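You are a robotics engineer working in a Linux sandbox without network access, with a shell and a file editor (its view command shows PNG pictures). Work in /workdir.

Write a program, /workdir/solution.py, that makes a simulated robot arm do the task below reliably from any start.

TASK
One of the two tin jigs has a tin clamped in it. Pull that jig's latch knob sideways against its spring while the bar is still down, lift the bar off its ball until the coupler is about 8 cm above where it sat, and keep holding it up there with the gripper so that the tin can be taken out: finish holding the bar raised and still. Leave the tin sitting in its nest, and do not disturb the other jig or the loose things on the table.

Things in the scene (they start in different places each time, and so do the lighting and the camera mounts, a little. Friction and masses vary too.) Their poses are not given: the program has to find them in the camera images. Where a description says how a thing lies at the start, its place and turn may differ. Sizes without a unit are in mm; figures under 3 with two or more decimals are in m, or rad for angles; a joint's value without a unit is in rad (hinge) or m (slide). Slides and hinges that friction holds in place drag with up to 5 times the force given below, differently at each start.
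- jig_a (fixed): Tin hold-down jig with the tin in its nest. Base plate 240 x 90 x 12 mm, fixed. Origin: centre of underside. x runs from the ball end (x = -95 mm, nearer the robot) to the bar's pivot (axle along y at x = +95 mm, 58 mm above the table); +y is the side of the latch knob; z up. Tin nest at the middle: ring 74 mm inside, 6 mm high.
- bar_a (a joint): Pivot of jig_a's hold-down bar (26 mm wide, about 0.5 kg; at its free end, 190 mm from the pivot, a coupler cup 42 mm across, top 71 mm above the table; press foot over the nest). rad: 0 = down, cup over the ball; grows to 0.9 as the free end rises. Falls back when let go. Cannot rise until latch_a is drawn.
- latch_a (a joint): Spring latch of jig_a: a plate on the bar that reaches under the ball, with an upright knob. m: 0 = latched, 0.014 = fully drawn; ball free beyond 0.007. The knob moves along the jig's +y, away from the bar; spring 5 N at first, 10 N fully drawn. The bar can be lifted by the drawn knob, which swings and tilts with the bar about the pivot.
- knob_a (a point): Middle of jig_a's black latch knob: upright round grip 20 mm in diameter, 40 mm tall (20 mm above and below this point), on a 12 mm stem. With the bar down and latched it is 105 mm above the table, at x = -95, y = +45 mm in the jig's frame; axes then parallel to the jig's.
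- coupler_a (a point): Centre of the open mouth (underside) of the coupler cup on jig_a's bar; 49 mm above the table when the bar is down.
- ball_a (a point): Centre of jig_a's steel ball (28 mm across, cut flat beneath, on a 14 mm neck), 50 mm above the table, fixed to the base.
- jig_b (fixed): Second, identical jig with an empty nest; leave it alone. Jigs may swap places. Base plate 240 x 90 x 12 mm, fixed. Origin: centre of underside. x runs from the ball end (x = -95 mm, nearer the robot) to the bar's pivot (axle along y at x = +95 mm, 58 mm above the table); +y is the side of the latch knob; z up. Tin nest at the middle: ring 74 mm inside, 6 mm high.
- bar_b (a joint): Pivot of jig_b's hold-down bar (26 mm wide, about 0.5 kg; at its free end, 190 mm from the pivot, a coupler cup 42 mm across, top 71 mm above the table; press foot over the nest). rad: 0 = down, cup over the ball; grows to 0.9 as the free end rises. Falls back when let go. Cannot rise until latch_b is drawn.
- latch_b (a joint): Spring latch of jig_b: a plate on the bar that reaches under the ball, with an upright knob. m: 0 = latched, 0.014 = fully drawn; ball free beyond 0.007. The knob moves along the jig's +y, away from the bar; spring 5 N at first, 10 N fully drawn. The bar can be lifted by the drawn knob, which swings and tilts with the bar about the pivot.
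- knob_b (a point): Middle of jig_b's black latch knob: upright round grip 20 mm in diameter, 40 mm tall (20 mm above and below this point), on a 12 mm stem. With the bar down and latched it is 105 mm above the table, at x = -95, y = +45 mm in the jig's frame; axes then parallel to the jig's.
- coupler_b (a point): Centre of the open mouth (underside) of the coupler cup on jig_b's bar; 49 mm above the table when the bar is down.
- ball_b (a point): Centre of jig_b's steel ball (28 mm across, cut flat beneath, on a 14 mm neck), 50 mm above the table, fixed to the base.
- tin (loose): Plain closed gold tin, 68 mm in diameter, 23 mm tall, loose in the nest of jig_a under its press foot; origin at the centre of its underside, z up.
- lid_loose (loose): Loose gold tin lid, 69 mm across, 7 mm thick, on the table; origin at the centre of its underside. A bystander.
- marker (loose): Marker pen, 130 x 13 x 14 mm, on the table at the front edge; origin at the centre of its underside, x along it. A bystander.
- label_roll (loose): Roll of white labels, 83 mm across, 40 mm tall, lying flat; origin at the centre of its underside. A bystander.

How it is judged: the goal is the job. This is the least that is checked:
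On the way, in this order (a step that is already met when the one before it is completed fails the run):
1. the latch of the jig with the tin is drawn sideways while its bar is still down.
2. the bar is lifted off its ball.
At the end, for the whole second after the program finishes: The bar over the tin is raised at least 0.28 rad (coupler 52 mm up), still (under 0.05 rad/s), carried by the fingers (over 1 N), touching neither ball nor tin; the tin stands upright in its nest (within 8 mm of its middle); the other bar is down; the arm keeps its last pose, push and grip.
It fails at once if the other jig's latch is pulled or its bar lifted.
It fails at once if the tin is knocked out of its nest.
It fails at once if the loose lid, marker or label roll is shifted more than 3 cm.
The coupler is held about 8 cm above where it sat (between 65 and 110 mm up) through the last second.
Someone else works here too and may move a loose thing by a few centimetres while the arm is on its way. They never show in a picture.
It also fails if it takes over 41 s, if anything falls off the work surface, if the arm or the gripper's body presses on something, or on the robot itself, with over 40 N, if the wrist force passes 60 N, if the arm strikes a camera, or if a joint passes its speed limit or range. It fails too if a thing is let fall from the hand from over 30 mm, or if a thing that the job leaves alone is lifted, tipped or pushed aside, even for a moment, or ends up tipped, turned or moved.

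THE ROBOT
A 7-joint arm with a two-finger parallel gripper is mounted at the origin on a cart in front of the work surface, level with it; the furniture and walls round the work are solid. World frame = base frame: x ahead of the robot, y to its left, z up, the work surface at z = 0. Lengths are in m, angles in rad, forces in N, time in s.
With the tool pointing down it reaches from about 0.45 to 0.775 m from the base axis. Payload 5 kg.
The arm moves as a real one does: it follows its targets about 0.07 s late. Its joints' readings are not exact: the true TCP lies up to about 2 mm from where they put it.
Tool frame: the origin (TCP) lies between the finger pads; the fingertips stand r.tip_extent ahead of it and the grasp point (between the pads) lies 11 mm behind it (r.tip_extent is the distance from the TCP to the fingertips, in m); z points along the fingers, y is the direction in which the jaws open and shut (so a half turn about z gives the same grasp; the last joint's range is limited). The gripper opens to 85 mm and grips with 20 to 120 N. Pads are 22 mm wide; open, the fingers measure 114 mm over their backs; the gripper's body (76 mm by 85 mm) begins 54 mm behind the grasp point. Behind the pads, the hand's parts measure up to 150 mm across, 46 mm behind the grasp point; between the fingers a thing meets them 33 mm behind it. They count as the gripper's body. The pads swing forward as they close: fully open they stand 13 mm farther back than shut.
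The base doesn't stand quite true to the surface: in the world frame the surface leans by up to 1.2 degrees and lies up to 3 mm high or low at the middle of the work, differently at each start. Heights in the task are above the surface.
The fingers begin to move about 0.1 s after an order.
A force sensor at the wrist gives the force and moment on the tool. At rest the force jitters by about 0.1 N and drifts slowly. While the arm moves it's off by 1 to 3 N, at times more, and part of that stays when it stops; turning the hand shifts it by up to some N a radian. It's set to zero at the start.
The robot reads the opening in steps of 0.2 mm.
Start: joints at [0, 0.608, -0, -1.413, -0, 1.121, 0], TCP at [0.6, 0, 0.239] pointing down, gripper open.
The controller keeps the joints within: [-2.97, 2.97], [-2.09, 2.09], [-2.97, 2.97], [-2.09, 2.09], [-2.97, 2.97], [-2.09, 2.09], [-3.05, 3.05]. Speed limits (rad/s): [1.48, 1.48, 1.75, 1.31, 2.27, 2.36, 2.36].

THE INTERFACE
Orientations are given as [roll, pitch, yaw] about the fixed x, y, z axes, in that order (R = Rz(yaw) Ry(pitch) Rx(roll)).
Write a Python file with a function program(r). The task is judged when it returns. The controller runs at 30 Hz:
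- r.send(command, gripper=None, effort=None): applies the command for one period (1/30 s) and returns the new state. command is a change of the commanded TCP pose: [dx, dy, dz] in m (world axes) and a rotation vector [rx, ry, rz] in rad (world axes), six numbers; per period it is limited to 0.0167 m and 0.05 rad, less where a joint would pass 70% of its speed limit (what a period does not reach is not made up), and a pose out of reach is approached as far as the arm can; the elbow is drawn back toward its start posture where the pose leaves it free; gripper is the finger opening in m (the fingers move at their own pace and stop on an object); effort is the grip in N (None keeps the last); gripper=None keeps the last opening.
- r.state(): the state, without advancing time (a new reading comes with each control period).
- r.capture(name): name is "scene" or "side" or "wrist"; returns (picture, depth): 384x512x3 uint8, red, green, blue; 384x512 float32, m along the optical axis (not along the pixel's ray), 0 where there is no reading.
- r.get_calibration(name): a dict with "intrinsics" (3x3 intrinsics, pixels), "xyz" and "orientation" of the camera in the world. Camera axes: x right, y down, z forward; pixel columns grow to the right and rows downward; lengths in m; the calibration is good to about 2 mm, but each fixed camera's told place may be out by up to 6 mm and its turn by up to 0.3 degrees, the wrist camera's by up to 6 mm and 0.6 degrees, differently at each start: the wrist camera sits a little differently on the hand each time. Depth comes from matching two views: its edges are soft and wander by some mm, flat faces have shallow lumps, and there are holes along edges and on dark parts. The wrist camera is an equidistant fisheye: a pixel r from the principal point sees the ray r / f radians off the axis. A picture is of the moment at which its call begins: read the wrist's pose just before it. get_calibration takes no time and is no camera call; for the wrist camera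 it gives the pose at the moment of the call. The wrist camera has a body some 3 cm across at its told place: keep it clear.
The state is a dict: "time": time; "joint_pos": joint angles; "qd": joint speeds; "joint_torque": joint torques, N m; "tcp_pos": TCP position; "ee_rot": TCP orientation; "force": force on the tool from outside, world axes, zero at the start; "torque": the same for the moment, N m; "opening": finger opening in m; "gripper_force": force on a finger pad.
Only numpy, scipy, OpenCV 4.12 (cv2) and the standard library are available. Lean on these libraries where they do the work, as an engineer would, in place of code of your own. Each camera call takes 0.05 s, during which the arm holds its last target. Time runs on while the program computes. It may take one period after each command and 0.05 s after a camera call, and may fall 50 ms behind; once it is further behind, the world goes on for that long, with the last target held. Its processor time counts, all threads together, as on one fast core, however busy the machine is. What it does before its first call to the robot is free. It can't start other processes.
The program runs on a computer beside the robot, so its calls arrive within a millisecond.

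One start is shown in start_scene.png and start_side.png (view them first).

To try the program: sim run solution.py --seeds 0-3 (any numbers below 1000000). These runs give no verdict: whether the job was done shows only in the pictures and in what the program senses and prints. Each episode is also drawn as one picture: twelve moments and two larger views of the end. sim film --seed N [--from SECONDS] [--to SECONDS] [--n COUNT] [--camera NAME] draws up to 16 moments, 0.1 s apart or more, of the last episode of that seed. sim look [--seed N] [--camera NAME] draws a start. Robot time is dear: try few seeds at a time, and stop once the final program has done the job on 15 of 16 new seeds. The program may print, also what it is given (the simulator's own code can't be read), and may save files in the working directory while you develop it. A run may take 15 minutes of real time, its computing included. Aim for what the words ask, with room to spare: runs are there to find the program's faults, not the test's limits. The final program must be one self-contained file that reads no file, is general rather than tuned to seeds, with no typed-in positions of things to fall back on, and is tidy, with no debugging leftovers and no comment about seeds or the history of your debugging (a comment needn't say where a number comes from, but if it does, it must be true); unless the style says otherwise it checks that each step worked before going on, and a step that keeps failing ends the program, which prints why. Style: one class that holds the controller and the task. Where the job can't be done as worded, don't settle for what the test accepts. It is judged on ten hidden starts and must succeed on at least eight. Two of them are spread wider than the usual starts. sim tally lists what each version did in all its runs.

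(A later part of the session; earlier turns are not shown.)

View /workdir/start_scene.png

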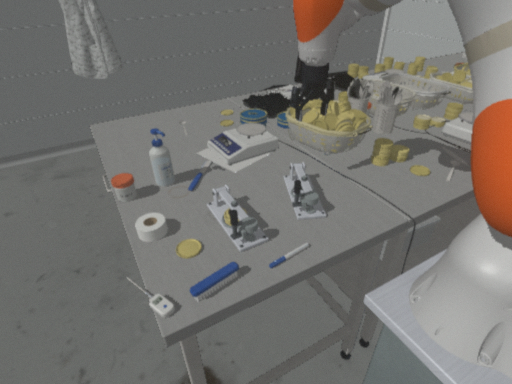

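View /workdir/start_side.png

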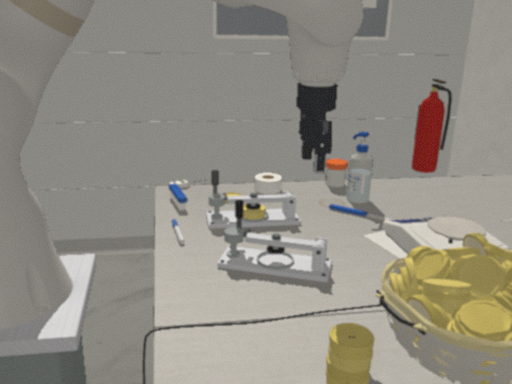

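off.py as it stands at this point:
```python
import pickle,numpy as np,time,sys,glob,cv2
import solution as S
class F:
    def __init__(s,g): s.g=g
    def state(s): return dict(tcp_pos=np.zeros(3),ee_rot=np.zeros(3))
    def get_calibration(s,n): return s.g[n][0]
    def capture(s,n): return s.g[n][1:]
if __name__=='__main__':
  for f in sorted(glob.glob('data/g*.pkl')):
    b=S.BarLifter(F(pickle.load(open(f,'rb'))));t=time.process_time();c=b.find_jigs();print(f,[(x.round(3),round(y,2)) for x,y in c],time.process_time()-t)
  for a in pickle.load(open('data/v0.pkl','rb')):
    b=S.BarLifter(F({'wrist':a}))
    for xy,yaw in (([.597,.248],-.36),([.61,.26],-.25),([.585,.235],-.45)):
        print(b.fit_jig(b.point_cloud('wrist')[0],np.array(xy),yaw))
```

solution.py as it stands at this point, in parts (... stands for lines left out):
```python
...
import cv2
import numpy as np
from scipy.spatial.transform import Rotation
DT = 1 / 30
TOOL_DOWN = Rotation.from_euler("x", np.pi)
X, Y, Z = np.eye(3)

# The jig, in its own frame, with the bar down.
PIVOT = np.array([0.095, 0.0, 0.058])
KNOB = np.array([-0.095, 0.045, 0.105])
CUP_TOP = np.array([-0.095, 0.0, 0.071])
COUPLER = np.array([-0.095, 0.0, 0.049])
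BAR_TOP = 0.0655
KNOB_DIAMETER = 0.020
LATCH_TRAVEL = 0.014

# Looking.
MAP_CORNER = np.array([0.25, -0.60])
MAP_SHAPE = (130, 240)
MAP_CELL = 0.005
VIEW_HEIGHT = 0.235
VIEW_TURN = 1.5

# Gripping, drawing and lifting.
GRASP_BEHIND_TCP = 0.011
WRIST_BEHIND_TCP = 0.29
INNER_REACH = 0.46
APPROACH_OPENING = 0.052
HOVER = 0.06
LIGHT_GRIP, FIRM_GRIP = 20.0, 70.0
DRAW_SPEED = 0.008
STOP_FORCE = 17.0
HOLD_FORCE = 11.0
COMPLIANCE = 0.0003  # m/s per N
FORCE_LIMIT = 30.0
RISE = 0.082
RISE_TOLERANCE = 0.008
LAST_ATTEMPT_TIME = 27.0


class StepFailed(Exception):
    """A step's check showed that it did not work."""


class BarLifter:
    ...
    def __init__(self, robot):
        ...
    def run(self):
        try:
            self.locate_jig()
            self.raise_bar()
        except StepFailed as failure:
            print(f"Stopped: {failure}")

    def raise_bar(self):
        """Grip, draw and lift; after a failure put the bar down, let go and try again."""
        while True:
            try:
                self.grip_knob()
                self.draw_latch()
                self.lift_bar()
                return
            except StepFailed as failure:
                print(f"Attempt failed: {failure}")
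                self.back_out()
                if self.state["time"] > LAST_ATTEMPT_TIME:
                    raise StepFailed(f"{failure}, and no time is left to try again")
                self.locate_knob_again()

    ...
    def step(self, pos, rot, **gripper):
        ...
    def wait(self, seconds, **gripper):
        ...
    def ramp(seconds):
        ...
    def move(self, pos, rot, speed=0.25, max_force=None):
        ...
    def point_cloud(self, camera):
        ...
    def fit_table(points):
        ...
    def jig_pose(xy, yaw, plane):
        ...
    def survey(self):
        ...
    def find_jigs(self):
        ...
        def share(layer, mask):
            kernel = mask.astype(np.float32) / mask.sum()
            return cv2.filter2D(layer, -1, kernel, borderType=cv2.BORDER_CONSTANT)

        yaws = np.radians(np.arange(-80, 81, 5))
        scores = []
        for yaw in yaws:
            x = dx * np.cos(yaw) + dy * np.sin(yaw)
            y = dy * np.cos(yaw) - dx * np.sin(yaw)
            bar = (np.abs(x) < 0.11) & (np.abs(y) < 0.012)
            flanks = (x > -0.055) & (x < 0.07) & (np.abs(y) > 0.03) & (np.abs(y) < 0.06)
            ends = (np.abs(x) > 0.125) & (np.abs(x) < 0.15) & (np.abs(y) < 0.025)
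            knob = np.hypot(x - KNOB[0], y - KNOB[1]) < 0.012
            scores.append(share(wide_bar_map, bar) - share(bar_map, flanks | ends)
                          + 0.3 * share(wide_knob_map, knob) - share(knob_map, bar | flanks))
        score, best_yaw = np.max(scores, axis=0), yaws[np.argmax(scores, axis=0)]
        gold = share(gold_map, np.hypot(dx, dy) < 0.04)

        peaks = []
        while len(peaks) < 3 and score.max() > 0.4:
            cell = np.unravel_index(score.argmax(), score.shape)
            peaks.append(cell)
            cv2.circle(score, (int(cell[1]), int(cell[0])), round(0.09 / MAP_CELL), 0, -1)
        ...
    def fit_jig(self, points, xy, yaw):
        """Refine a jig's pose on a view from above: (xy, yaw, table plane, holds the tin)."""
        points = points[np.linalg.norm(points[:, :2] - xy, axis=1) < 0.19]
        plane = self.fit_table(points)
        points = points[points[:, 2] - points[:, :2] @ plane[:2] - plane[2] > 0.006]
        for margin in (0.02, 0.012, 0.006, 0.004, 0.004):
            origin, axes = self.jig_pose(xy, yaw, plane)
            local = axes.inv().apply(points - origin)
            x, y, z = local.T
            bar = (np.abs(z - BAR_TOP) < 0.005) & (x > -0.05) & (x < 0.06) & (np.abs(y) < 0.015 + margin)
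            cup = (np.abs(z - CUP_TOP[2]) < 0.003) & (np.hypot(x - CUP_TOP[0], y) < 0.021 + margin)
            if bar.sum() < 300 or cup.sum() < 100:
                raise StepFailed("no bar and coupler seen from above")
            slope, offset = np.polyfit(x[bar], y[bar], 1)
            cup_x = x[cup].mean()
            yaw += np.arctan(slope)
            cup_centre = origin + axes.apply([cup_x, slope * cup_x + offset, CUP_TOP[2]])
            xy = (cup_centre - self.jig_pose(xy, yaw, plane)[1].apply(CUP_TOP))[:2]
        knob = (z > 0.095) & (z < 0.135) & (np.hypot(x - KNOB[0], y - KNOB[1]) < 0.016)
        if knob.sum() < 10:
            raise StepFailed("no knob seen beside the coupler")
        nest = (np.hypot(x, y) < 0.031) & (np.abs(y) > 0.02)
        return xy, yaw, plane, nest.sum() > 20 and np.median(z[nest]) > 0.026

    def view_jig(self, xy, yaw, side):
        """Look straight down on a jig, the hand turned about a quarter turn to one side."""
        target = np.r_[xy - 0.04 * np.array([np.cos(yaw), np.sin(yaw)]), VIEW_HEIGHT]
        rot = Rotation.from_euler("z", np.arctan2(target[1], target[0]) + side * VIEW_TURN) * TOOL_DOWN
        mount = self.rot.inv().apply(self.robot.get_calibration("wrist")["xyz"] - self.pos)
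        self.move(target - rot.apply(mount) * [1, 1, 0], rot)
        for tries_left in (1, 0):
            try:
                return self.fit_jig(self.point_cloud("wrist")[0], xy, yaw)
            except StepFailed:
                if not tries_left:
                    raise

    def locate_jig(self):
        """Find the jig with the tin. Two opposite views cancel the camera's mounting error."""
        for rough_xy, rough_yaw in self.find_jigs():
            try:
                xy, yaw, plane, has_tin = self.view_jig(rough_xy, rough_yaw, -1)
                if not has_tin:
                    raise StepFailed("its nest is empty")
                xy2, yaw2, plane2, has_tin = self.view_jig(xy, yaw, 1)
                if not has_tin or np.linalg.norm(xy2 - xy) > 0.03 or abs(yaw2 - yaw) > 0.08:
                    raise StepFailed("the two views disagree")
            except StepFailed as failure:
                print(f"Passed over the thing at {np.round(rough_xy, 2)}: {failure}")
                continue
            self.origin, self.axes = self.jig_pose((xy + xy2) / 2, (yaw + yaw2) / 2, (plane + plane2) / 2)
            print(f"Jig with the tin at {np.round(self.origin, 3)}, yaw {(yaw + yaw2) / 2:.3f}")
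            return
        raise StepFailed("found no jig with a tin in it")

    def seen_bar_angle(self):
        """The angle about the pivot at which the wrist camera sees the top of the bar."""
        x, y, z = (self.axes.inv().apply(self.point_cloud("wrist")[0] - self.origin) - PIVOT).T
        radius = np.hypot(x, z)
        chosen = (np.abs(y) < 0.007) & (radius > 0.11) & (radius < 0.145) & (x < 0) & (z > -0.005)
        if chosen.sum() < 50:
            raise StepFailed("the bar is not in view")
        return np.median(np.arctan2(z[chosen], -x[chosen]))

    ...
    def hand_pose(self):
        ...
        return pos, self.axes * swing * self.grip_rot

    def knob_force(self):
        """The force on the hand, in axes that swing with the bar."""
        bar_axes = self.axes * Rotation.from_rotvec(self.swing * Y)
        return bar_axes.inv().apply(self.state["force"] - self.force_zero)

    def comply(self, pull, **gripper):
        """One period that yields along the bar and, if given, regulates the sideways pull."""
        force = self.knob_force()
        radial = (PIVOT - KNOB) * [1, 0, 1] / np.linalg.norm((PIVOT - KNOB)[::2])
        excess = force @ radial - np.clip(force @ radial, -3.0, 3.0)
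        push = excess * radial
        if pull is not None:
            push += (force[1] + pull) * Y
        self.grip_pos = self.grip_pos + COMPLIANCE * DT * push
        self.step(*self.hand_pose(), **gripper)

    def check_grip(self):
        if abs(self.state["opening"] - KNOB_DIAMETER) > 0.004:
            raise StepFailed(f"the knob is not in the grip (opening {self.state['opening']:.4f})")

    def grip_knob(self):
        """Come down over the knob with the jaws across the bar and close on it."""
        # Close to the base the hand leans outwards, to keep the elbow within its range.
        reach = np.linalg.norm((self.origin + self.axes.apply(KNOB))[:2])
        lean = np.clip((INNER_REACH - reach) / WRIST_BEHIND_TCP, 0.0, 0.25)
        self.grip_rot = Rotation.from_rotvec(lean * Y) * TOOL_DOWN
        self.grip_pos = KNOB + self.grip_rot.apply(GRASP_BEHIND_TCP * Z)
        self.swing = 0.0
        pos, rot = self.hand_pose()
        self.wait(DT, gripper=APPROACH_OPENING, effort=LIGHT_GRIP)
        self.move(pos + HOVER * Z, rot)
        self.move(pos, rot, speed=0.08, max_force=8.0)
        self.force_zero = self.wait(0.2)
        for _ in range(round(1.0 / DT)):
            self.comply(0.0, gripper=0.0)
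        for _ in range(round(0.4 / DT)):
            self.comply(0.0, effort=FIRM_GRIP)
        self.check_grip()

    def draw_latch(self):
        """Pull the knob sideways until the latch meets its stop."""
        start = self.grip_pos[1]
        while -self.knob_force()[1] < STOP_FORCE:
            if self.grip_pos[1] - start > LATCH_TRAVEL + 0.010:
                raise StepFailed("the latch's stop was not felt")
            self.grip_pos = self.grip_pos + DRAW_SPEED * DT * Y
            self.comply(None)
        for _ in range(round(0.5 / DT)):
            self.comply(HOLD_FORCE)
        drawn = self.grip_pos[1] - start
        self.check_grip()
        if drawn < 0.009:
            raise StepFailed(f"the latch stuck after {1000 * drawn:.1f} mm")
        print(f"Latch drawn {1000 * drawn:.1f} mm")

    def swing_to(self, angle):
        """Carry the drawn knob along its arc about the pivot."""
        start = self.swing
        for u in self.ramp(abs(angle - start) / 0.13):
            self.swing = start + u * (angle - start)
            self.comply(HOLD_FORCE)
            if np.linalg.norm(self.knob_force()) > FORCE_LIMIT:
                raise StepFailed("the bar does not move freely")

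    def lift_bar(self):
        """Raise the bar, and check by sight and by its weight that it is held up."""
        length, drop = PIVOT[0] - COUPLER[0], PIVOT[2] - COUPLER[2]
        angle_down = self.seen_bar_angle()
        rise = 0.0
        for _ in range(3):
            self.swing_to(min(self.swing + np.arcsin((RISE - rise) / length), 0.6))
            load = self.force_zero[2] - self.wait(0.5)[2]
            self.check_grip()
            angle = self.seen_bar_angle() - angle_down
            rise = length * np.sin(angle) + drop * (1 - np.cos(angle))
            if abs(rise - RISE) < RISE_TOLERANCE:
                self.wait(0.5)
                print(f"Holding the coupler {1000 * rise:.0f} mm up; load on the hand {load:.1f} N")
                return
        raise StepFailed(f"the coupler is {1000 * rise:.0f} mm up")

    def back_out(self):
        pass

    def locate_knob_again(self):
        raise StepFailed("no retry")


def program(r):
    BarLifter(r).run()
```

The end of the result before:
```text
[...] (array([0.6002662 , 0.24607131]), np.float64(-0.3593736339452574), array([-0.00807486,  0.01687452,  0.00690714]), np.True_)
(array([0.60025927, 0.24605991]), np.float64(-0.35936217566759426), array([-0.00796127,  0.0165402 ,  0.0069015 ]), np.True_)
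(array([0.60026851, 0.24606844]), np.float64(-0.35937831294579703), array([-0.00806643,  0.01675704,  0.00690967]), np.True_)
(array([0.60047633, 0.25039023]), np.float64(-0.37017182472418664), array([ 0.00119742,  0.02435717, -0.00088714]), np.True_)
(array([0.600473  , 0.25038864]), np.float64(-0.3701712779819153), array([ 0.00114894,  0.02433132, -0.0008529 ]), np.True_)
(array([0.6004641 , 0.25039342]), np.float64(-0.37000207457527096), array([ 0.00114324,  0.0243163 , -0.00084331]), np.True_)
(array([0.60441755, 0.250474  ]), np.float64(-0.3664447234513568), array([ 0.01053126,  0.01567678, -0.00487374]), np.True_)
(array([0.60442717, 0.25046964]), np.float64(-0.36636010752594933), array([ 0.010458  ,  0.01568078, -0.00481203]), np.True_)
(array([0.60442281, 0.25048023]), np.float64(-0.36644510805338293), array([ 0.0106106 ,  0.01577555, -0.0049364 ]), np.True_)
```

```bash
cd /workdir; cat > prof.py <<'E'
from off import *
import cProfile,pstats
b=S.BarLifter(F(pickle.load(open('data/g0.pkl','rb'))))
t=time.process_time();cProfile.run('b.find_jigs()','p.out');print(time.process_time()-t);pstats.Stats('p.out').sort_stats('tottime').print_stats(6)
E
python3 prof.py | tail -16;  OMP_NUM_THREADS=1 OPENBLAS_NUM_THREADS=1 python3 prof.py | head -1
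cat > mk.sh <<'E'
sed '/^def program/,$d' solution.py > dev.py
cat >> dev.py <<'F'
import pickle,os
class Spy:
    def __init__(s,r): s.r=r; s.caps=[]; s.log=[]; s.b=None
    def __getattr__(s,n): return getattr(s.r,n)
    def capture(s,n):
        c=s.r.get_calibration(n); p,d=s.r.capture(n); s.caps.append((n,c,p,d,s.r.state()['time'])); return p,d
    def send(s,*a,**k):
        st=s.r.send(*a,**k); b=s.b
        s.log.append(np.r_[st['time'],b.grip_pos*1000,b.swing,b.knob_force(),st['opening']*1000,st['gripper_force'],st['joint_pos'],st['tcp_pos']]); return st
def program(r):
    s=Spy(r); s.b=BarLifter(s)
    #HOOK
    try: s.b.run()
    finally:
        f=f"data/r{len([x for x in os.listdir('data') if x[0]=='r'])}.pkl"; print(f)
        pickle.dump((s.caps,np.array(s.log),s.b.origin,s.b.axes.as_matrix()),open(f,'wb'))
F
E
sh mk.sh; sim run dev.py --seeds 0
```

```text
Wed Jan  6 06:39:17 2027    p.out

         1947 function calls in 2.880 seconds

   Ordered by: internal time
   List reduced from 110 to 6 due to restriction <6>

   ncalls  tottime  percall  cumtime  percall filename:lineno(function)
      133    2.322    0.017    2.322    0.017 {filter2D}
        3    0.176    0.059    0.237    0.079 /workdir/solution.py:135(point_cloud)
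        1    0.117    0.117    0.474    0.474 /workdir/solution.py:169(survey)
      150    0.075    0.001    0.075    0.001 {method 'reduce' of 'numpy.ufunc' objects}
        1    0.039    0.039    2.878    2.878 /workdir/solution.py:187(find_jigs)
        3    0.037    0.012    0.061    0.020 /workdir/solution.py:149(fit_table)


3.061905487
seed 0: ran (21.42 s, 0.68 s of it while the program computed)
  peaks (forces smoothed over 0.04 s; joint_speed as a share of its limit): {'wrist_N': 25.69, 'joint_speed': 0.58}
  printed:
    Jig with the tin at [0.602 0.25  0.006], yaw -0.365
    Latch drawn 15.8 mm
    Holding the coupler 82 mm up; load on the hand 3.9 N
    data/r0.pkl
seed 0 drawn, picture: /workdir/pics/film_4_0.png
1 run
```

View /workdir/pics/film_4_0.png

```bash
cd /workdir; cat > lg.py <<'E'
import pickle,numpy as np,sys
np.set_printoptions(suppress=True,linewidth=200,precision=2)
c,L,o,A=pickle.load(open(f'data/r{sys.argv[1]}.pkl','rb'))
print([(x[0],round(x[-1],1)) for x in c])
for l in L[L[:,0]>float(sys.argv[2])][::int(sys.argv[3])]: print(l[:10])
E
python3 lg.py 0 11.5 2
```

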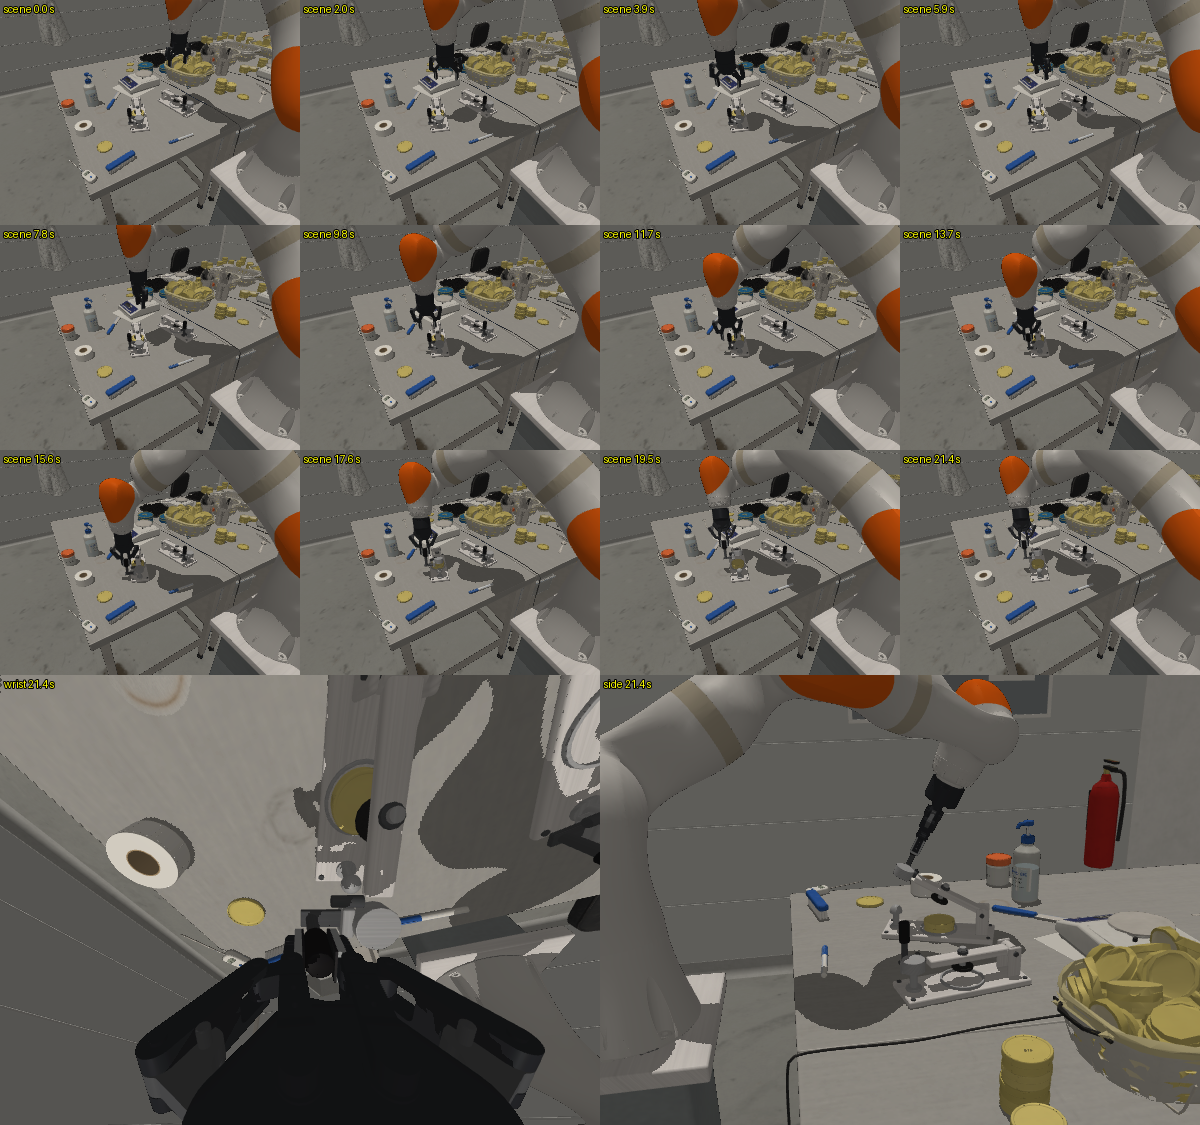

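```text
[('scene', 0.1), ('side', 0.1), ('wrist', 0.1), ('wrist', 3.1), ('wrist', 6.9), ('wrist', 15.6), ('wrist', 19.6)]
[ 11.51 -95.    45.    94.     0.     0.36   0.    -0.05  52.09   0.  ]
[ 11.57 -95.    45.    94.     0.     0.33  -0.01  -0.04  52.09   0.  ]
[ 11.64 -95.    45.    94.     0.    -0.07  -0.01  -0.01  52.09   0.  ]
[ 11.71 -95.    45.    94.     0.    -0.01  -0.11   0.02  48.51   0.  ]
[ 11.78 -95.    45.    94.     0.    -0.01   0.04  -0.09  38.84   0.  ]
[ 11.84 -95.    45.    94.     0.    -0.01   0.05  -0.08  28.82   0.  ]
[ 11.91 -95.    45.    94.     0.    -0.02   0.01  -0.08  19.33  26.61]
[ 11.97 -95.    44.89  94.     0.    -0.64  -4.99   5.5   19.33  26.07]
[ 12.04 -95.    44.79  94.     0.    -0.63  -4.93   5.43  19.33  26.05]
[ 12.11 -95.    44.71  94.     0.    -0.76  -3.86   5.13  19.33  26.  ]
[ 12.18 -95.    44.64  94.     0.    -0.68  -3.29   4.78  19.33  25.97]
[ 12.24 -95.    44.58  94.     0.    -0.79  -2.82   4.73  19.33  25.94]
[ 12.31 -95.    44.54  94.     0.    -0.65  -2.36   4.37  19.33  25.92]
[ 12.38 -95.    44.5   94.     0.    -0.66  -1.9    4.28  19.33  25.91]
[ 12.44 -95.    44.46  94.     0.    -0.82  -1.58   4.13  19.33  25.89]
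[ 12.51 -95.    44.44  94.     0.    -0.78  -1.31   4.15  19.33  25.88]
[ 12.57 -95.    44.41  94.     0.    -0.69  -1.15   3.99  19.33  25.88]
[ 12.64 -95.    44.38  94.     0.    -1.37  -1.88   7.78  18.44  74.16]
[ 12.71 -95.    44.35  94.     0.    -1.19  -1.39   7.02  18.44  74.16]
[ 12.78 -95.    44.33  94.     0.    -1.16  -1.13   6.99  18.44  74.16]
[ 12.84 -95.    44.31  94.     0.    -1.16  -0.71   6.87  18.44  74.15]
[ 12.91 -95.    44.3   94.     0.    -1.26  -0.7    6.86  18.44  74.14]
[ 12.97 -95.    44.28  94.     0.    -1.2   -0.63   6.8   18.44  74.12]
[ 13.04 -95.    44.82  94.     0.    -1.13  -0.89   6.88  18.44  74.08]
[ 13.11 -95.01  45.35  94.     0.    -1.25  -4.43   8.61  18.44  74.12]
[ 13.18 -95.02  45.88  94.     0.    -1.43  -5.6    9.67  18.44  74.14]
[ 13.24 -95.03  46.42  94.01   0.    -1.36  -5.71   9.61  18.44  74.15]
[ 13.31 -95.04  46.95  94.01   0.    -1.41  -5.91   9.24  18.44  74.16]
[ 13.38 -95.05  47.48  94.01   0.    -1.29  -6.11   9.52  18.44  74.17]
[ 13.44 -95.06  48.02  94.02   0.    -1.21  -6.27   9.42  18.44  74.17]
[ 13.51 -95.07  48.55  94.02   0.    -1.33  -6.47   9.53  18.44  74.18]
[ 13.57 -95.08  49.08  94.02   0.    -1.19  -6.5    9.41  18.44  74.18]
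[ 13.64 -95.09  49.62  94.02   0.    -0.92  -6.73   9.43  18.44  74.18]
[ 13.71 -95.09  50.15  94.02   0.    -0.84  -6.93   9.52  18.44  74.18]
[ 13.78 -95.09  50.68  94.02   0.    -0.79  -7.17   9.54  18.44  74.18]
[ 13.84 -95.09  51.22  94.02   0.    -0.9   -7.43   9.65  18.44  74.18]
[ 13.91 -95.1   51.75  94.02   0.    -0.93  -7.44   9.7   18.44  74.18]
[ 13.97 -95.1   52.28  94.02   0.    -0.98  -7.74   9.73  18.44  74.19]
[ 14.04 -95.11  52.82  94.03   0.    -0.84  -7.83   9.86  18.44  74.19]
[ 14.11 -95.11  53.35  94.03   0.    -0.65  -7.88   9.84  18.44  74.19]
[ 14.18 -95.11  53.88  94.03   0.    -0.65  -8.09   9.66  18.44  74.2 ]
[ 14.24 -95.11  54.42  94.03   0.    -0.54  -8.37   9.94  18.44  74.2 ]
[ 14.31 -95.11  54.95  94.03   0.    -0.58  -8.64   9.89  18.44  74.21]
[ 14.38 -95.11  55.48  94.03   0.    -0.63  -8.79  10.01  18.44  74.22]
[ 14.44 -95.11  56.02  94.03   0.    -0.45  -8.96  10.06  18.44  74.22]
[ 14.51 -95.11  56.55  94.03   0.    -0.48  -9.16  10.11  18.44  74.23]
[ 14.57 -95.11  57.08  94.03   0.    -0.49  -9.4   10.1   18.44  74.23]
[ 14.64 -95.11  57.62  94.03   0.    -0.46  -9.61  10.23  18.44  74.24]
[ 14.71 -95.11  58.15  94.03   0.    -0.48  -9.63  10.12  18.44  74.25]
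[ 14.78 -95.11  58.68  94.03   0.    -0.6   -9.89  10.14  18.44  74.26]
[ 14.84 -95.11  59.22  94.03   0.    -0.6   -9.83  10.5   18.44  74.27]
[ 14.91 -95.12  59.75  94.03   0.    -0.73 -10.29  10.43  18.44  74.29]
[ 14.97 -95.12  60.28  94.03   0.    -0.94 -10.52  10.56  18.44  74.4 ]
[ 15.04 -95.14  60.82  94.03   0.    -0.92 -15.03  12.71  18.44  74.7 ]
[ 15.11 -95.17  61.01  94.04   0.    -1.02 -18.91  14.92  18.44  74.97]
[ 15.18 -95.2   60.81  94.05   0.    -0.96 -20.82  16.04  18.44  74.97]
[ 15.24 -95.22  60.63  94.05   0.    -0.34 -19.56  14.98  18.44  74.89]
[ 15.31 -95.23  60.49  94.06   0.     0.1  -17.91  13.72  18.44  74.8 ]
[ 15.38 -95.23  60.37  94.06   0.     0.1  -16.76  12.95  18.44  74.72]
[ 15.44 -95.23  60.27  94.06   0.     0.3  -15.87  12.54  18.44  74.65]
[ 15.51 -95.23  60.18  94.06   0.     0.31 -15.08  12.04  18.44  74.6 ]
[ 15.57 -95.23  60.11  94.06   0.     0.31 -14.43  11.74  18.44  74.55]
[ 15.74 -95.23  60.05  94.06   0.     0.66 -13.86  11.44  18.44  74.47]
[ 15.81 -95.23  60.    94.06   0.     0.38 -13.43   9.77  18.44  74.11]
[ 15.88 -95.23  59.97  94.06   0.     0.76 -12.22   4.92  18.44  73.31]
[ 15.94 -95.23  59.97  94.06   0.01   1.18 -10.26  -2.86  18.44  72.75]
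[ 16.01 -95.23  59.99  94.06   0.01   1.54  -9.94  -2.74  18.44  72.73]
[ 16.07 -95.23  60.    94.06   0.02   2.01 -10.38  -2.59  18.44  72.77]
[ 16.14 -95.23  60.02  94.06   0.02   1.96 -10.35  -2.64  18.44  72.78]
[ 16.21 -95.23  60.03  94.06   0.03   2.11 -10.47  -2.72  18.44  72.77]
[ 16.27 -95.23  60.04  94.06   0.03   2.52 -10.6   -2.81  18.44  72.77]
[ 16.34 -95.22  60.04  94.06   0.04   2.64 -10.86  -2.76  18.44  72.76]
[ 16.41 -95.22  60.05  94.05   0.05   2.72 -10.97  -2.98  18.44  72.75]
[ 16.48 -95.21  60.05  94.05   0.06   2.87 -10.99  -3.01  18.44  72.75]
[ 16.54 -95.19  60.06  94.05   0.07   3.33 -10.35  -2.82  18.44  72.74]
[ 16.61 -95.17  60.06  94.04   0.08   3.41 -10.77  -3.08  18.44  72.73]
[ 16.68 -95.15  60.07  94.04   0.09   3.66 -10.57  -2.93  18.44  72.73]
[ 16.74 -95.12  60.08  94.03   0.1    3.73 -10.5   -3.08  18.44  72.73]
[ 16.81 -95.09  60.09  94.02   0.11   3.91 -10.85  -3.02  18.44  72.72]
[ 16.88 -95.05  60.09  94.01   0.12   4.6  -10.72  -2.99  18.44  72.72]
[ 16.94 -95.01  60.09  94.     0.14   4.78 -10.95  -3.15  18.44  72.72]
[ 17.01 -94.97  60.09  93.99   0.15   4.38 -11.07  -3.11  18.44  72.72]
[ 17.07 -94.92  60.09  93.98   0.16   4.71 -11.24  -2.67  18.44  72.71]
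[ 17.14 -94.88  60.09  93.97   0.18   4.64 -10.79  -2.52  18.44  72.71]
[ 17.21 -94.83  60.09  93.96   0.19   4.83 -10.9   -2.97  18.44  72.71]
[ 17.27 -94.77  60.09  93.94   0.2    5.15 -11.27  -3.    18.44  72.71]
[ 17.34 -94.72  60.08  93.93   0.22   4.77 -11.23  -3.3   18.44  72.71]
[ 17.41 -94.67  60.08  93.92   0.23   5.33 -11.25  -3.5   18.44  72.71]
[ 17.48 -94.61  60.07  93.9    0.24   5.39 -11.37  -3.59  18.44  72.71]
[ 17.54 -94.54  60.08  93.89   0.26   5.44 -11.04  -3.58  18.44  72.71]
[ 17.61 -94.49  60.08  93.87   0.27   5.13 -10.89  -3.58  18.44  72.72]
[ 17.68 -94.43  60.08  93.86   0.28   5.63 -10.86  -3.24  18.44  72.72]
[ 17.74 -94.38  60.08  93.85   0.3    4.89 -11.54  -3.2   18.44  72.72]
[ 17.81 -94.32  60.07  93.83   0.31   5.32 -11.29  -3.25  18.44  72.73]
[ 17.88 -94.26  60.06  93.82   0.32   5.48 -11.17  -2.88  18.44  72.73]
[ 17.94 -94.2   60.06  93.8    0.33   5.44 -11.12  -3.1   18.44  72.73]
[ 18.01 -94.15  60.05  93.79   0.35   4.99 -11.3   -2.79  18.44  72.74]
[ 18.07 -94.1   60.04  93.78   0.36   5.31 -11.55  -2.82  18.44  72.74]
[ 18.14 -94.04  60.04  93.76   0.37   5.27 -11.6   -3.    18.44  72.75]
[ 18.21 -93.99  60.02  93.75   0.38   5.46 -11.78  -3.13  18.44  72.75]
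[ 18.27 -93.94  60.    93.74   0.39   5.14 -12.08  -3.15  18.44  72.76]
[ 18.34 -93.88  59.99  93.72   0.4    5.22 -11.63  -2.54  18.44  72.76]
[ 18.41 -93.84  59.98  93.71   0.41   4.99 -11.26  -2.28  18.44  72.77]
[ 18.48 -93.79  59.97  93.7    0.41   4.67 -11.42  -2.64  18.44  72.77]
[ 18.54 -93.75  59.96  93.69   0.42   4.79 -11.47  -2.65  18.44  72.78]
[ 18.61 -93.71  59.95  93.68   0.43   4.51 -11.47  -2.47  18.44  72.78]
[ 18.68 -93.67  59.94  93.67   0.43   4.42 -11.38  -2.68  18.44  72.79]
[ 18.74 -93.63  59.94  93.66   0.44   4.49 -11.37  -2.41  18.44  72.79]
[ 18.81 -93.59  59.92  93.65   0.44   4.33 -11.48  -2.31  18.44  72.8 ]
[ 18.88 -93.56  59.92  93.64   0.44   4.09 -11.34  -2.62  18.44  72.8 ]
[ 18.94 -93.53  59.91  93.64   0.44   4.31 -11.5   -2.25  18.44  72.8 ]
[ 19.01 -93.5   59.9   93.63   0.45   3.92 -11.61  -2.43  18.44  72.8 ]
[ 19.07 -93.48  59.89  93.62   0.45   3.73 -11.52  -2.32  18.44  72.79]
[ 19.14 -93.48  59.89  93.62   0.45   3.59 -11.44  -2.14  18.44  72.78]
[ 19.21 -93.48  59.89  93.62   0.45   3.79 -11.59  -2.31  18.44  72.8 ]
[ 19.27 -93.48  59.89  93.62   0.45   3.8  -11.62  -2.32  18.44  72.8 ]
[ 19.34 -93.48  59.89  93.62   0.45   3.93 -11.63  -2.32  18.44  72.8 ]
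[ 19.41 -93.48  59.89  93.62   0.45   3.87 -11.62  -2.39  18.44  72.8 ]
[ 19.48 -93.48  59.89  93.62   0.45   3.88 -11.6   -2.33  18.44  72.8 ]
[ 19.54 -93.48  59.89  93.62   0.45   3.94 -11.69  -2.34  18.44  72.8 ]
[ 19.66 -93.48  59.89  93.62   0.45   3.95 -11.58  -2.35  18.44  72.8 ]
[ 19.73 -93.48  59.89  93.62   0.45   3.97 -11.61  -2.29  18.44  72.8 ]
[ 19.79 -93.48  59.89  93.62   0.45   3.97 -11.56  -2.4   18.44  72.8 ]
[ 19.86 -93.48  59.89  93.62   0.45   3.86 -11.61  -2.34  18.44  72.8 ]
[ 19.93 -93.48  59.89  93.62   0.45   3.88 -11.59  -2.26  18.44  72.8 ]
[ 19.99 -93.48  59.89  93.62   0.45   3.88 -11.57  -2.24  18.44  72.8 ]
[ 20.06 -93.48  59.89  93.62   0.45   3.83 -11.6   -2.28  18.44  72.8 ]
[ 20.12 -93.48  59.89  93.62   0.45   3.9  -11.62  -2.29  18.44  72.8 ]
```

```bash
cd /workdir; cat > ed.py <<'E'
s=open('solution.py').read()
def rep(a,b):
    global s
    assert s.count(a)==1,a
    s=s.replace(a,b)
rep("VIEW_TURN = 1.5\n","VIEW_TURN = 1.5\nVIEW_REACH = (0.47, 0.74)\n")
rep("INNER_REACH = 0.46\n","UPRIGHT_REACH = (0.46, 0.58)\n")
rep("HOVER = 0.06","HOVER = 0.07")
rep("HOLD_FORCE = 11.0\n","HOLD_FORCE = 11.0\nSEAT_FORCE = 2.0\n")
rep("LAST_ATTEMPT_TIME = 27.0\n","\n# The latest times, in s, at which a second look and a new attempt still fit in.\nLAST_LOOK_TIME = 17.0\nLAST_ATTEMPT_TIME = 27.0\n")
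rep("""                self.locate_knob_again()
""","""            if self.state["time"] < LAST_LOOK_TIME:
                self.measure_jig(self.origin[:2], self.axes.as_euler("xyz")[2])
""")
rep("""        target = np.r_[xy - 0.04 * np.array([np.cos(yaw), np.sin(yaw)]), VIEW_HEIGHT]
""","""        spot = xy - 0.04 * np.array([np.cos(yaw), np.sin(yaw)])
        reach = np.linalg.norm(spot)
        target = np.r_[spot * np.clip(reach, *VIEW_REACH) / reach, VIEW_HEIGHT]
""")
a=s.index("    def locate_jig");b=s.index("    def seen_bar_angle")
s=s[:a]+'''    def measure_jig(self, xy, yaw):
        """Take a jig's pose from two opposite views, which cancels the camera's mounting error."""
        xy1, yaw1, plane1, has_tin = self.view_jig(xy, yaw, -1)
        if not has_tin:
            raise StepFailed("the nest is empty")
        xy2, yaw2, plane2, has_tin = self.view_jig(xy1, yaw1, 1)
        if not has_tin or np.linalg.norm(xy2 - xy1) > 0.03 or abs(yaw2 - yaw1) > 0.08:
            raise StepFailed("the two views of the jig disagree")
        yaw = (yaw1 + yaw2) / 2
        self.origin, self.axes = self.jig_pose((xy1 + xy2) / 2, yaw, (plane1 + plane2) / 2)
        print(f"Jig with the tin at {np.round(self.origin, 3)}, yaw {yaw:.3f}")

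'''+s[b:]
rep('''    def raise_bar(self):''','''    def locate_jig(self):
        """Look at the likely jigs in turn until one proves to hold the tin."""
        for xy, yaw in self.find_jigs():
            try:
                self.measure_jig(xy, yaw)
                return
            except StepFailed as failure:
                print(f"Passed over the thing at {np.round(xy, 2)}: {failure}")
        raise StepFailed("found no jig with a tin in it")

    def raise_bar(self):''')
a=s.index("    def comply");b=s.index("    def grip_knob")
s=s[:a]+'''    def comply(self, pull=None, press=None, **gripper):
        """One period that yields along the bar and regulates the given sideways and downward forces."""
        force = self.knob_force()
        excess = force @ RADIAL - np.clip(force @ RADIAL, -3.0, 3.0)
        error = excess * RADIAL
        if pull is not None:
            error += (force[1] + pull) * Y
        if press is not None:
            error += (force[2] - press) * Z
        self.grip_pos = self.grip_pos + COMPLIANCE * DT * error
        self.step(*self.hand_pose(), **gripper)

    def holds_knob(self):
        return abs(self.state["opening"] - KNOB_DIAMETER) < 0.004

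    def check_grip(self):
        if not self.holds_knob():
            raise StepFailed(f"the knob is not in the grip (opening {1000 * self.state['opening']:.1f} mm)")

'''+s[b:]
rep("BAR_TOP = 0.0655\n","RADIAL = (PIVOT - KNOB) * [1, 0, 1] / np.linalg.norm((PIVOT - KNOB)[::2])\nBAR_TOP = 0.0655\n")
rep("# Close to the base the hand leans outwards, to keep the elbow within its range.","# For a near or far knob the hand leans, to keep the wrist within reach over the whole arc.")
rep("np.clip((INNER_REACH - reach) / WRIST_BEHIND_TCP, 0.0, 0.25)","np.clip((np.clip(reach, *UPRIGHT_REACH) - reach) / WRIST_BEHIND_TCP, -0.25, 0.25)")
rep("self.comply(0.0, gripper=0.0)","self.comply(pull=0.0, press=SEAT_FORCE, gripper=0.0)")
rep("self.comply(0.0, effort=FIRM_GRIP)","self.comply(pull=0.0, press=SEAT_FORCE, effort=FIRM_GRIP)")
rep('"""Pull the knob sideways until the latch meets its stop."""','"""Pull the knob sideways until the latch meets its stop, keeping the bar seated."""')
rep("self.comply(None)","self.comply(press=SEAT_FORCE)")
rep("""            self.comply(HOLD_FORCE)
        drawn""","""            self.comply(pull=HOLD_FORCE, press=SEAT_FORCE)
        drawn""")
rep("""            self.comply(HOLD_FORCE)
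""","""            self.comply(pull=HOLD_FORCE)
            self.check_grip()
""")
rep("check by sight and by its weight that it is held up","check by sight how high the coupler is")
a=s.index("    def back_out");b=s.index("def program")
s=s[:a]+'''    def back_out(self):
        """Lower the bar and ease the latch back if the knob is held, then let go and rise."""
        if self.holds_knob():
            self.swing_to(0.0)
            while self.grip_pos[1] > KNOB[1] and self.knob_force()[1] < -2.0:
                self.grip_pos = self.grip_pos - 2 * DRAW_SPEED * DT * Y
                self.comply(press=SEAT_FORCE)
        self.wait(0.5, gripper=APPROACH_OPENING, effort=LIGHT_GRIP)
        self.move(self.pos + HOVER * Z, self.rot)


'''+s[b:]
open('solution.py','w').write(s)
E
python3 ed.py; sh mk.sh; sim run dev.py --seeds 0-3
```

```text
seed 0: ran (21.58 s, 0.63 s of it while the program computed)
  peaks (forces smoothed over 0.04 s; joint_speed as a share of its limit): {'wrist_N': 19.0, 'joint_speed': 0.6}
  printed:
    Jig with the tin at [0.602 0.249 0.006], yaw -0.364
    Latch drawn 16.1 mm
    Holding the coupler 82 mm up; load on the hand 4.2 N
    data/r2.pkl
seed 1: ran (19.63 s, 0.55 s of it while the program computed)
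  peaks (forces smoothed over 0.04 s; joint_speed as a share of its limit): {'wrist_N': 20.22, 'joint_speed': 0.66}
  printed:
    Jig with the tin at [ 0.593  0.116 -0.001], yaw 0.471
    Latch drawn 15.6 mm
    Holding the coupler 82 mm up; load on the hand 5.1 N
    data/r1.pkl
seed 2: ran (22.19 s, 0.81 s of it while the program computed)
  peaks (forces smoothed over 0.04 s; joint_speed as a share of its limit): {'wrist_N': 19.52, 'joint_speed': 0.59}
  printed:
    Jig with the tin at [ 0.555  0.327 -0.002], yaw -0.200
    Latch drawn 16.1 mm
    Holding the coupler 83 mm up; load on the hand 1.4 N
    data/r4.pkl
seed 3: ran (20.57 s, 0.59 s of it while the program computed)
  peaks (forces smoothed over 0.04 s; joint_speed as a share of its limit): {'wrist_N': 19.22, 'joint_speed': 0.62}
  printed:
    Jig with the tin at [ 0.592  0.019 -0.001], yaw -0.338
    Latch drawn 15.7 mm
    Holding the coupler 82 mm up; load on the hand 4.6 N
    data/r3.pkl
seed 0 drawn, picture: /workdir/pics/film_8_0.png
seed 1 drawn, picture: /workdir/pics/film_8_1.png
seed 2 drawn, picture: /workdir/pics/film_8_2.png
seed 3 drawn, picture: /workdir/pics/film_8_3.png
4 run
```

```bash
cd /workdir; cat > ends.py <<'E'
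import cv2,numpy as np,sys
I=[cv2.resize(cv2.imread(f)[675:],None,fx=.65,fy=.65,interpolation=cv2.INTER_AREA) for f in sys.argv[1:]]
if len(I)%2: I.append(I[0]*0)
cv2.imwrite('o.png',np.vstack([np.hstack(I[i:i+2]) for i in range(0,len(I),2)]))
E
python3 ends.py pics/film_8_*.png
cat > chk.py <<'E'
import pickle,numpy as np,sys,types
from off import F
src=open('solution.py').read().replace("            peaks.append(cell)\n","            peaks.append(cell); print('   peak',(MAP_CORNER+np.array(cell)*MAP_CELL).round(2),round(best_yaw[cell],2),'score %.2f gold %.2f'%(score[cell],gold[cell]))\n")
src=src.replace("        return xy, yaw, plane, nest","        print('   fit',xy.round(4),round(yaw,3),bar.sum(),cup.sum(),knob.sum(),local[knob].mean(0).round(4),nest.sum(),np.median(z[nest]).round(4))\n        return xy, yaw, plane, nest")
S=types.ModuleType('S');exec(src,S.__dict__)
np.set_printoptions(suppress=True,linewidth=200)
for k in sys.argv[1:]:
    c,L,o,A=pickle.load(open(f'data/r{k}.pkl','rb'));print(k,o.round(3))
    j=S.BarLifter(F({x[0]:x[1:4] for x in c[:3]})).find_jigs()
    for x in c[3:5]:
        b=S.BarLifter(F({'wrist':x[1:4]}));P=b.point_cloud('wrist')[0]
        for xy,yaw in j[:2]:
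            try: b.fit_jig(P,xy,yaw)
            except S.StepFailed as e: print('   ',e)
    print('   q',L[:,10:17].min(0).round(2),L[:,10:17].max(0).round(2)); print('   end',L[-1,:10].round(2))
E
python3 chk.py 1 2 3 4; python3 lg.py 4 11.5 5
```

View /workdir/o.png

```text
1 [ 0.593  0.116 -0.001]
   peak [0.54 0.29] 0.09 score 1.27 gold -0.00
   peak [0.59 0.12] 0.52 score 1.27 gold 0.65
   peak [0.87 0.06] 1.4 score 0.90 gold 0.00
   fit [0.5979 0.1193] 0.47 2132 1089 443 [-0.0941  0.0445  0.1199] 553 0.0335
    no knob seen beside the coupler
   fit [0.5883 0.1127] 0.471 2146 1109 434 [-0.0933  0.0437  0.119 ] 551 0.0334
    no bar and coupler seen from above
   q [-0.15  0.52 -0.19 -1.82 -0.19  0.69 -1.51] [ 0.44  0.85  0.32 -1.25  0.11  1.49  1.55]
   end [ 18.33 -94.3   60.15  93.72   0.45   2.59 -11.34  -4.36  18.62  73.02]
2 [0.602 0.249 0.006]
   peak [0.57 0.01] 0.17 score 1.29 gold 0.00
   peak [0.6  0.26] -0.35 score 1.28 gold 0.39
   peak [0.86 0.06] 1.4 score 0.86 gold -0.00
   fit [0.6016 0.253 ] -0.366 2247 1130 355 [-0.0947  0.0442  0.1203] 573 0.0333
    no bar and coupler seen from above
   fit [0.6028 0.246 ] -0.361 2202 1178 462 [-0.0939  0.0425  0.1187] 3394 0.3067
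    no bar and coupler seen from above
   q [ 0.    0.57 -0.28 -1.52 -0.24  0.75 -1.49] [ 0.78  0.95  0.34 -1.01  0.15  1.4   1.57]
   end [ 20.28 -91.77  60.21  94.17   0.45   3.66 -11.53  -2.68  18.44  73.17]
3 [ 0.592  0.019 -0.001]
   peak [0.59 0.03] -0.26 score 1.29 gold 0.54
   peak [0.56 0.25] 0.0 score 1.25 gold 0.00
   peak [0.87 0.05] -1.4 score 0.91 gold 0.00
   fit [0.5939 0.019 ] -0.339 2166 1109 394 [-0.0942  0.043   0.1189] 557 0.0335
    no knob seen beside the coupler
   fit [0.5902 0.019 ] -0.337 2189 1133 502 [-0.0941  0.0437  0.1199] 551 0.0334
    no bar and coupler seen from above
   q [-0.27  0.5  -0.22 -1.78 -0.18  0.67 -1.52] [ 0.36  0.86  0.3  -1.23  0.13  1.44  1.54]
   end [ 19.27 -93.65  59.8   93.93   0.45   3.24 -11.55  -3.24  18.44  73.02]
4 [ 0.555  0.327 -0.002]
   peak [0.56 0.09] -0.17 score 1.27 gold -0.00
   peak [0.55 0.33] -0.09 score 1.25 gold 0.59
   peak [0.87 0.05] -1.4 score 0.91 gold 0.00
   fit [0.5516 0.3291] -0.201 2182 1088 348 [-0.0949  0.0446  0.1214] 555 0.0335
    no bar and coupler seen from above
   fit [0.5585 0.3244] -0.199 2062 1139 443 [-0.0941  0.0435  0.1209] 2667 0.3106
    no bar and coupler seen from above
   q [ 0.    0.54 -0.26 -1.54 -0.24  0.74 -1.49] [ 0.89  0.95  0.36 -1.04  0.16  1.4   1.59]
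   end [ 20.89 -93.88  60.2   94.52   0.45  -2.7  -11.53  -2.7   18.62  73.27]
[('scene', 0.1), ('side', 0.1), ('wrist', 0.1), ('wrist', 3.6), ('wrist', 7.6), ('wrist', 16.4), ('wrist', 20.4)]
[ 11.53 -93.88  45.    94.06   0.    -0.07  -0.29  -0.26  52.09   0.  ]
[ 11.69 -93.88  45.    94.06   0.    -0.02   0.02  -0.18  52.09   0.  ]
[ 11.86 -93.88  45.    94.06   0.     0.04  -0.36  -0.07  52.09   0.  ]
[ 12.03 -93.88  45.    94.06   0.    -0.03  -0.15   0.16  52.09   0.  ]
[ 12.19 -93.88  45.    94.06   0.     0.04  -0.14   0.18  52.09   0.  ]
[ 12.36 -93.88  45.    94.06   0.     0.04  -0.15   0.21  52.09   0.  ]
[ 12.53 -93.88  45.    93.98   0.     0.08  -0.1    0.01  48.51   0.  ]
[ 12.69 -93.88  45.    93.87   0.     0.02  -0.01  -0.05  23.81   0.  ]
[ 12.86 -93.88  44.84  94.     0.    -0.82  -2.76   3.34  19.51  26.27]
[ 13.03 -93.88  44.75  93.99   0.    -0.44  -1.53   1.72  19.51  26.22]
[ 13.19 -93.88  44.69  93.98   0.    -0.65  -1.01   1.75  19.51  26.23]
[ 13.36 -93.88  44.65  93.97   0.    -0.61  -0.75   1.91  19.51  26.24]
[ 13.53 -93.88  44.6   94.06   0.    -1.25  -0.96   4.27  18.62  74.1 ]
[ 13.69 -93.88  44.58  94.09   0.    -0.87  -0.1    2.18  18.62  73.87]
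[ 13.86 -93.88  45.11  94.09   0.    -0.89  -0.5    2.11  18.62  73.87]
[ 14.03 -93.88  46.44  94.21   0.    -1.32  -5.69   4.36  18.62  73.97]
[ 14.19 -93.88  47.78  94.27   0.    -0.61  -6.11   2.83  18.62  73.89]
[ 14.36 -93.88  49.11  94.28   0.    -0.67  -6.38   2.13  18.62  73.84]
[ 14.53 -93.88  50.44  94.3    0.    -0.59  -7.02   2.24  18.62  73.81]
[ 14.69 -93.88  51.78  94.31   0.    -0.6   -7.18   2.37  18.62  73.78]
[ 14.86 -93.88  53.11  94.32   0.    -0.76  -7.99   2.13  18.62  73.76]
[ 15.03 -93.88  54.44  94.33   0.    -0.81  -8.43   2.25  18.62  73.75]
[ 15.19 -93.88  55.78  94.35   0.    -0.85  -8.68   2.24  18.62  73.74]
[ 15.36 -93.88  57.11  94.36   0.    -0.7   -9.06   2.43  18.62  73.73]
[ 15.53 -93.88  58.44  94.37   0.    -0.63  -9.64   2.47  18.62  73.72]
[ 15.69 -93.88  59.78  94.38   0.    -0.73 -10.04   2.18  18.62  73.7 ]
[ 15.86 -93.88  61.11  94.41   0.    -0.93 -13.28   3.56  18.62  74.01]
[ 16.02 -93.88  61.08  94.6    0.    -1.01 -18.6    4.81  18.62  74.12]
[ 16.19 -93.88  60.82  94.58   0.    -0.13 -15.05   0.71  18.62  73.71]
[ 16.36 -93.88  60.65  94.53   0.    -0.04 -13.84   1.21  18.62  73.7 ]
[ 16.57 -93.88  60.53  94.52   0.     0.17 -13.27  -0.39  18.62  73.29]
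[ 16.74 -93.88  60.48  94.52   0.01   0.18 -11.71  -3.61  18.62  73.09]
[ 16.91 -93.88  60.45  94.52   0.02   0.15 -11.64  -3.39  18.62  73.16]
[ 17.07 -93.88  60.43  94.52   0.04   0.24 -11.19  -3.6   18.62  73.14]
[ 17.24 -93.88  60.43  94.52   0.06  -0.23 -11.02  -3.84  18.62  73.14]
[ 17.41 -93.88  60.44  94.52   0.08  -0.23 -10.66  -3.41  18.62  73.15]
[ 17.57 -93.88  60.43  94.52   0.11  -0.15 -10.96  -3.29  18.62  73.15]
[ 17.74 -93.88  60.41  94.52   0.14  -0.27 -11.64  -3.62  18.62  73.16]
[ 17.91 -93.88  60.4   94.52   0.18  -0.8  -10.94  -3.32  18.62  73.17]
[ 18.07 -93.88  60.38  94.52   0.21  -1.12 -11.58  -3.01  18.62  73.18]
[ 18.24 -93.88  60.38  94.52   0.24  -0.9  -11.41  -3.09  18.62  73.2 ]
[ 18.41 -93.88  60.37  94.52   0.28  -1.42 -11.4   -2.83  18.62  73.21]
[ 18.57 -93.88  60.36  94.52   0.31  -1.72 -11.14  -3.3   18.62  73.22]
[ 18.74 -93.88  60.34  94.52   0.34  -2.16 -11.38  -2.76  18.62  73.23]
[ 18.91 -93.88  60.33  94.52   0.37  -2.2  -11.65  -3.03  18.62  73.25]
[ 19.07 -93.88  60.3   94.52   0.39  -2.59 -11.7   -2.89  18.62  73.26]
[ 19.24 -93.88  60.27  94.52   0.41  -2.87 -11.49  -2.54  18.62  73.26]
[ 19.41 -93.88  60.24  94.52   0.43  -2.78 -11.23  -2.83  18.62  73.27]
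[ 19.57 -93.88  60.22  94.52   0.44  -2.97 -11.21  -2.64  18.62  73.27]
[ 19.74 -93.88  60.2   94.52   0.45  -3.09 -11.46  -2.47  18.62  73.27]
[ 19.91 -93.88  60.2   94.52   0.45  -3.12 -11.08  -2.51  18.62  73.27]
[ 20.07 -93.88  60.2   94.52   0.45  -2.67 -11.46  -2.61  18.62  73.27]
[ 20.24 -93.88  60.2   94.52   0.45  -2.74 -11.47  -2.68  18.62  73.26]
[ 20.46 -93.88  60.2   94.52   0.45  -2.73 -11.4   -2.58  18.62  73.26]
[ 20.62 -93.88  60.2   94.52   0.45  -2.7  -11.56  -2.58  18.62  73.26]
[ 20.79 -93.88  60.2   94.52   0.45  -2.72 -11.48  -2.65  18.62  73.27]
```

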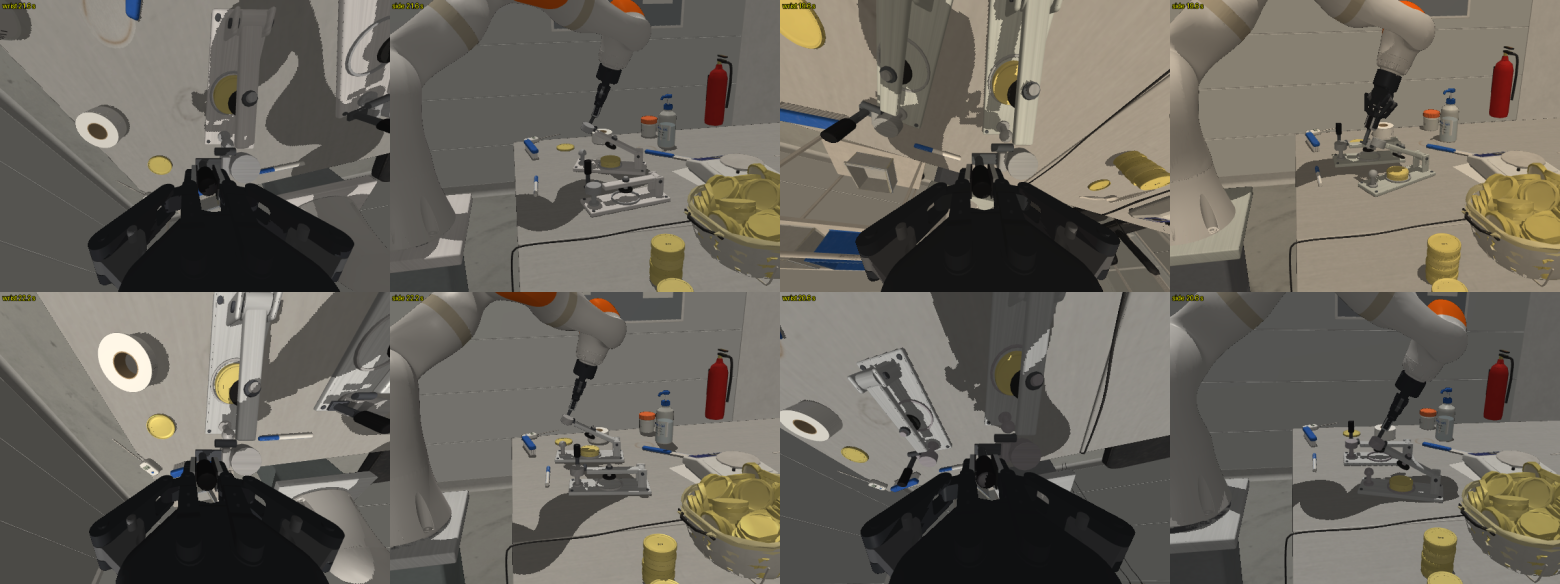

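```bash
cd /workdir; cat > ed.py <<'E'
s=open('solution.py').read()
def rep(a,b):
    global s
    assert s.count(a)==1,a
    s=s.replace(a,b)
rep("""(np.abs(y) > 0.02)
        return xy, yaw, plane, nest.sum() > 20 and np.median(z[nest]) > 0.026""","""(np.abs(y) > 0.02) & (z < 0.05)
        return xy, yaw, plane, nest.sum() > 50 and abs(np.median(z[nest]) - TIN_TOP) < 0.007""")
rep("BAR_TOP = 0.0655\n","BAR_TOP = 0.0655\nTIN_TOP = 0.035\n")
open('solution.py','w').write(s)
E
python3 ed.py; sh mk.sh
python3 - <<'E'
s=open('dev.py').read()
a=s.replace("    #HOOK\n","""    f0=s.b.find_jigs
    def fj():
        c=f0(); return [c[1],c[0]]
    s.b.find_jigs=fj
""").replace("UPRIGHT_REACH = (0.46, 0.58)","UPRIGHT_REACH = (0.1, 0.2)")
open('devA.py','w').write(a)
b=s.replace("    #HOOK\n","""    l0=s.b.lift_bar
    def lb():
        s.b.lift_bar=l0; s.b.swing_to(.2); raise StepFailed('injected')
    s.b.lift_bar=lb
""").replace("UPRIGHT_REACH = (0.46, 0.58)","UPRIGHT_REACH = (0.9, 1.0)")
open('devB.py','w').write(b)
E
sim run devA.py --seeds 5; sim run devB.py --seeds 14
```

```text
seed 5: ran (22.92 s, 0.59 s of it while the program computed)
  peaks (forces smoothed over 0.04 s; joint_speed as a share of its limit): {'wrist_N': 19.46, 'joint_speed': 0.68}
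  printed:
    Passed over the thing at [0.61 0.29]: the nest is empty
    Jig with the tin at [ 0.525  0.117 -0.008], yaw -0.202
    Latch drawn 15.8 mm
    Holding the coupler 82 mm up; load on the hand 0.7 N
    data/r5.pkl
seed 5 drawn, picture: /workdir/pics/film_9_5.png
1 run
seed 14: ran (31.32 s, 0.53 s of it while the program computed)
  peaks (forces smoothed over 0.04 s; joint_speed as a share of its limit): {'wrist_N': 19.45, 'joint_speed': 0.69}
  printed:
    Jig with the tin at [0.517 0.137 0.003], yaw 0.501
    Latch drawn 15.4 mm
    Attempt failed: injected
    Latch drawn 15.4 mm
    Holding the coupler 82 mm up; load on the hand 4.3 N
    data/r6.pkl
seed 14 drawn, picture: /workdir/pics/film_10_14.png
1 run
```

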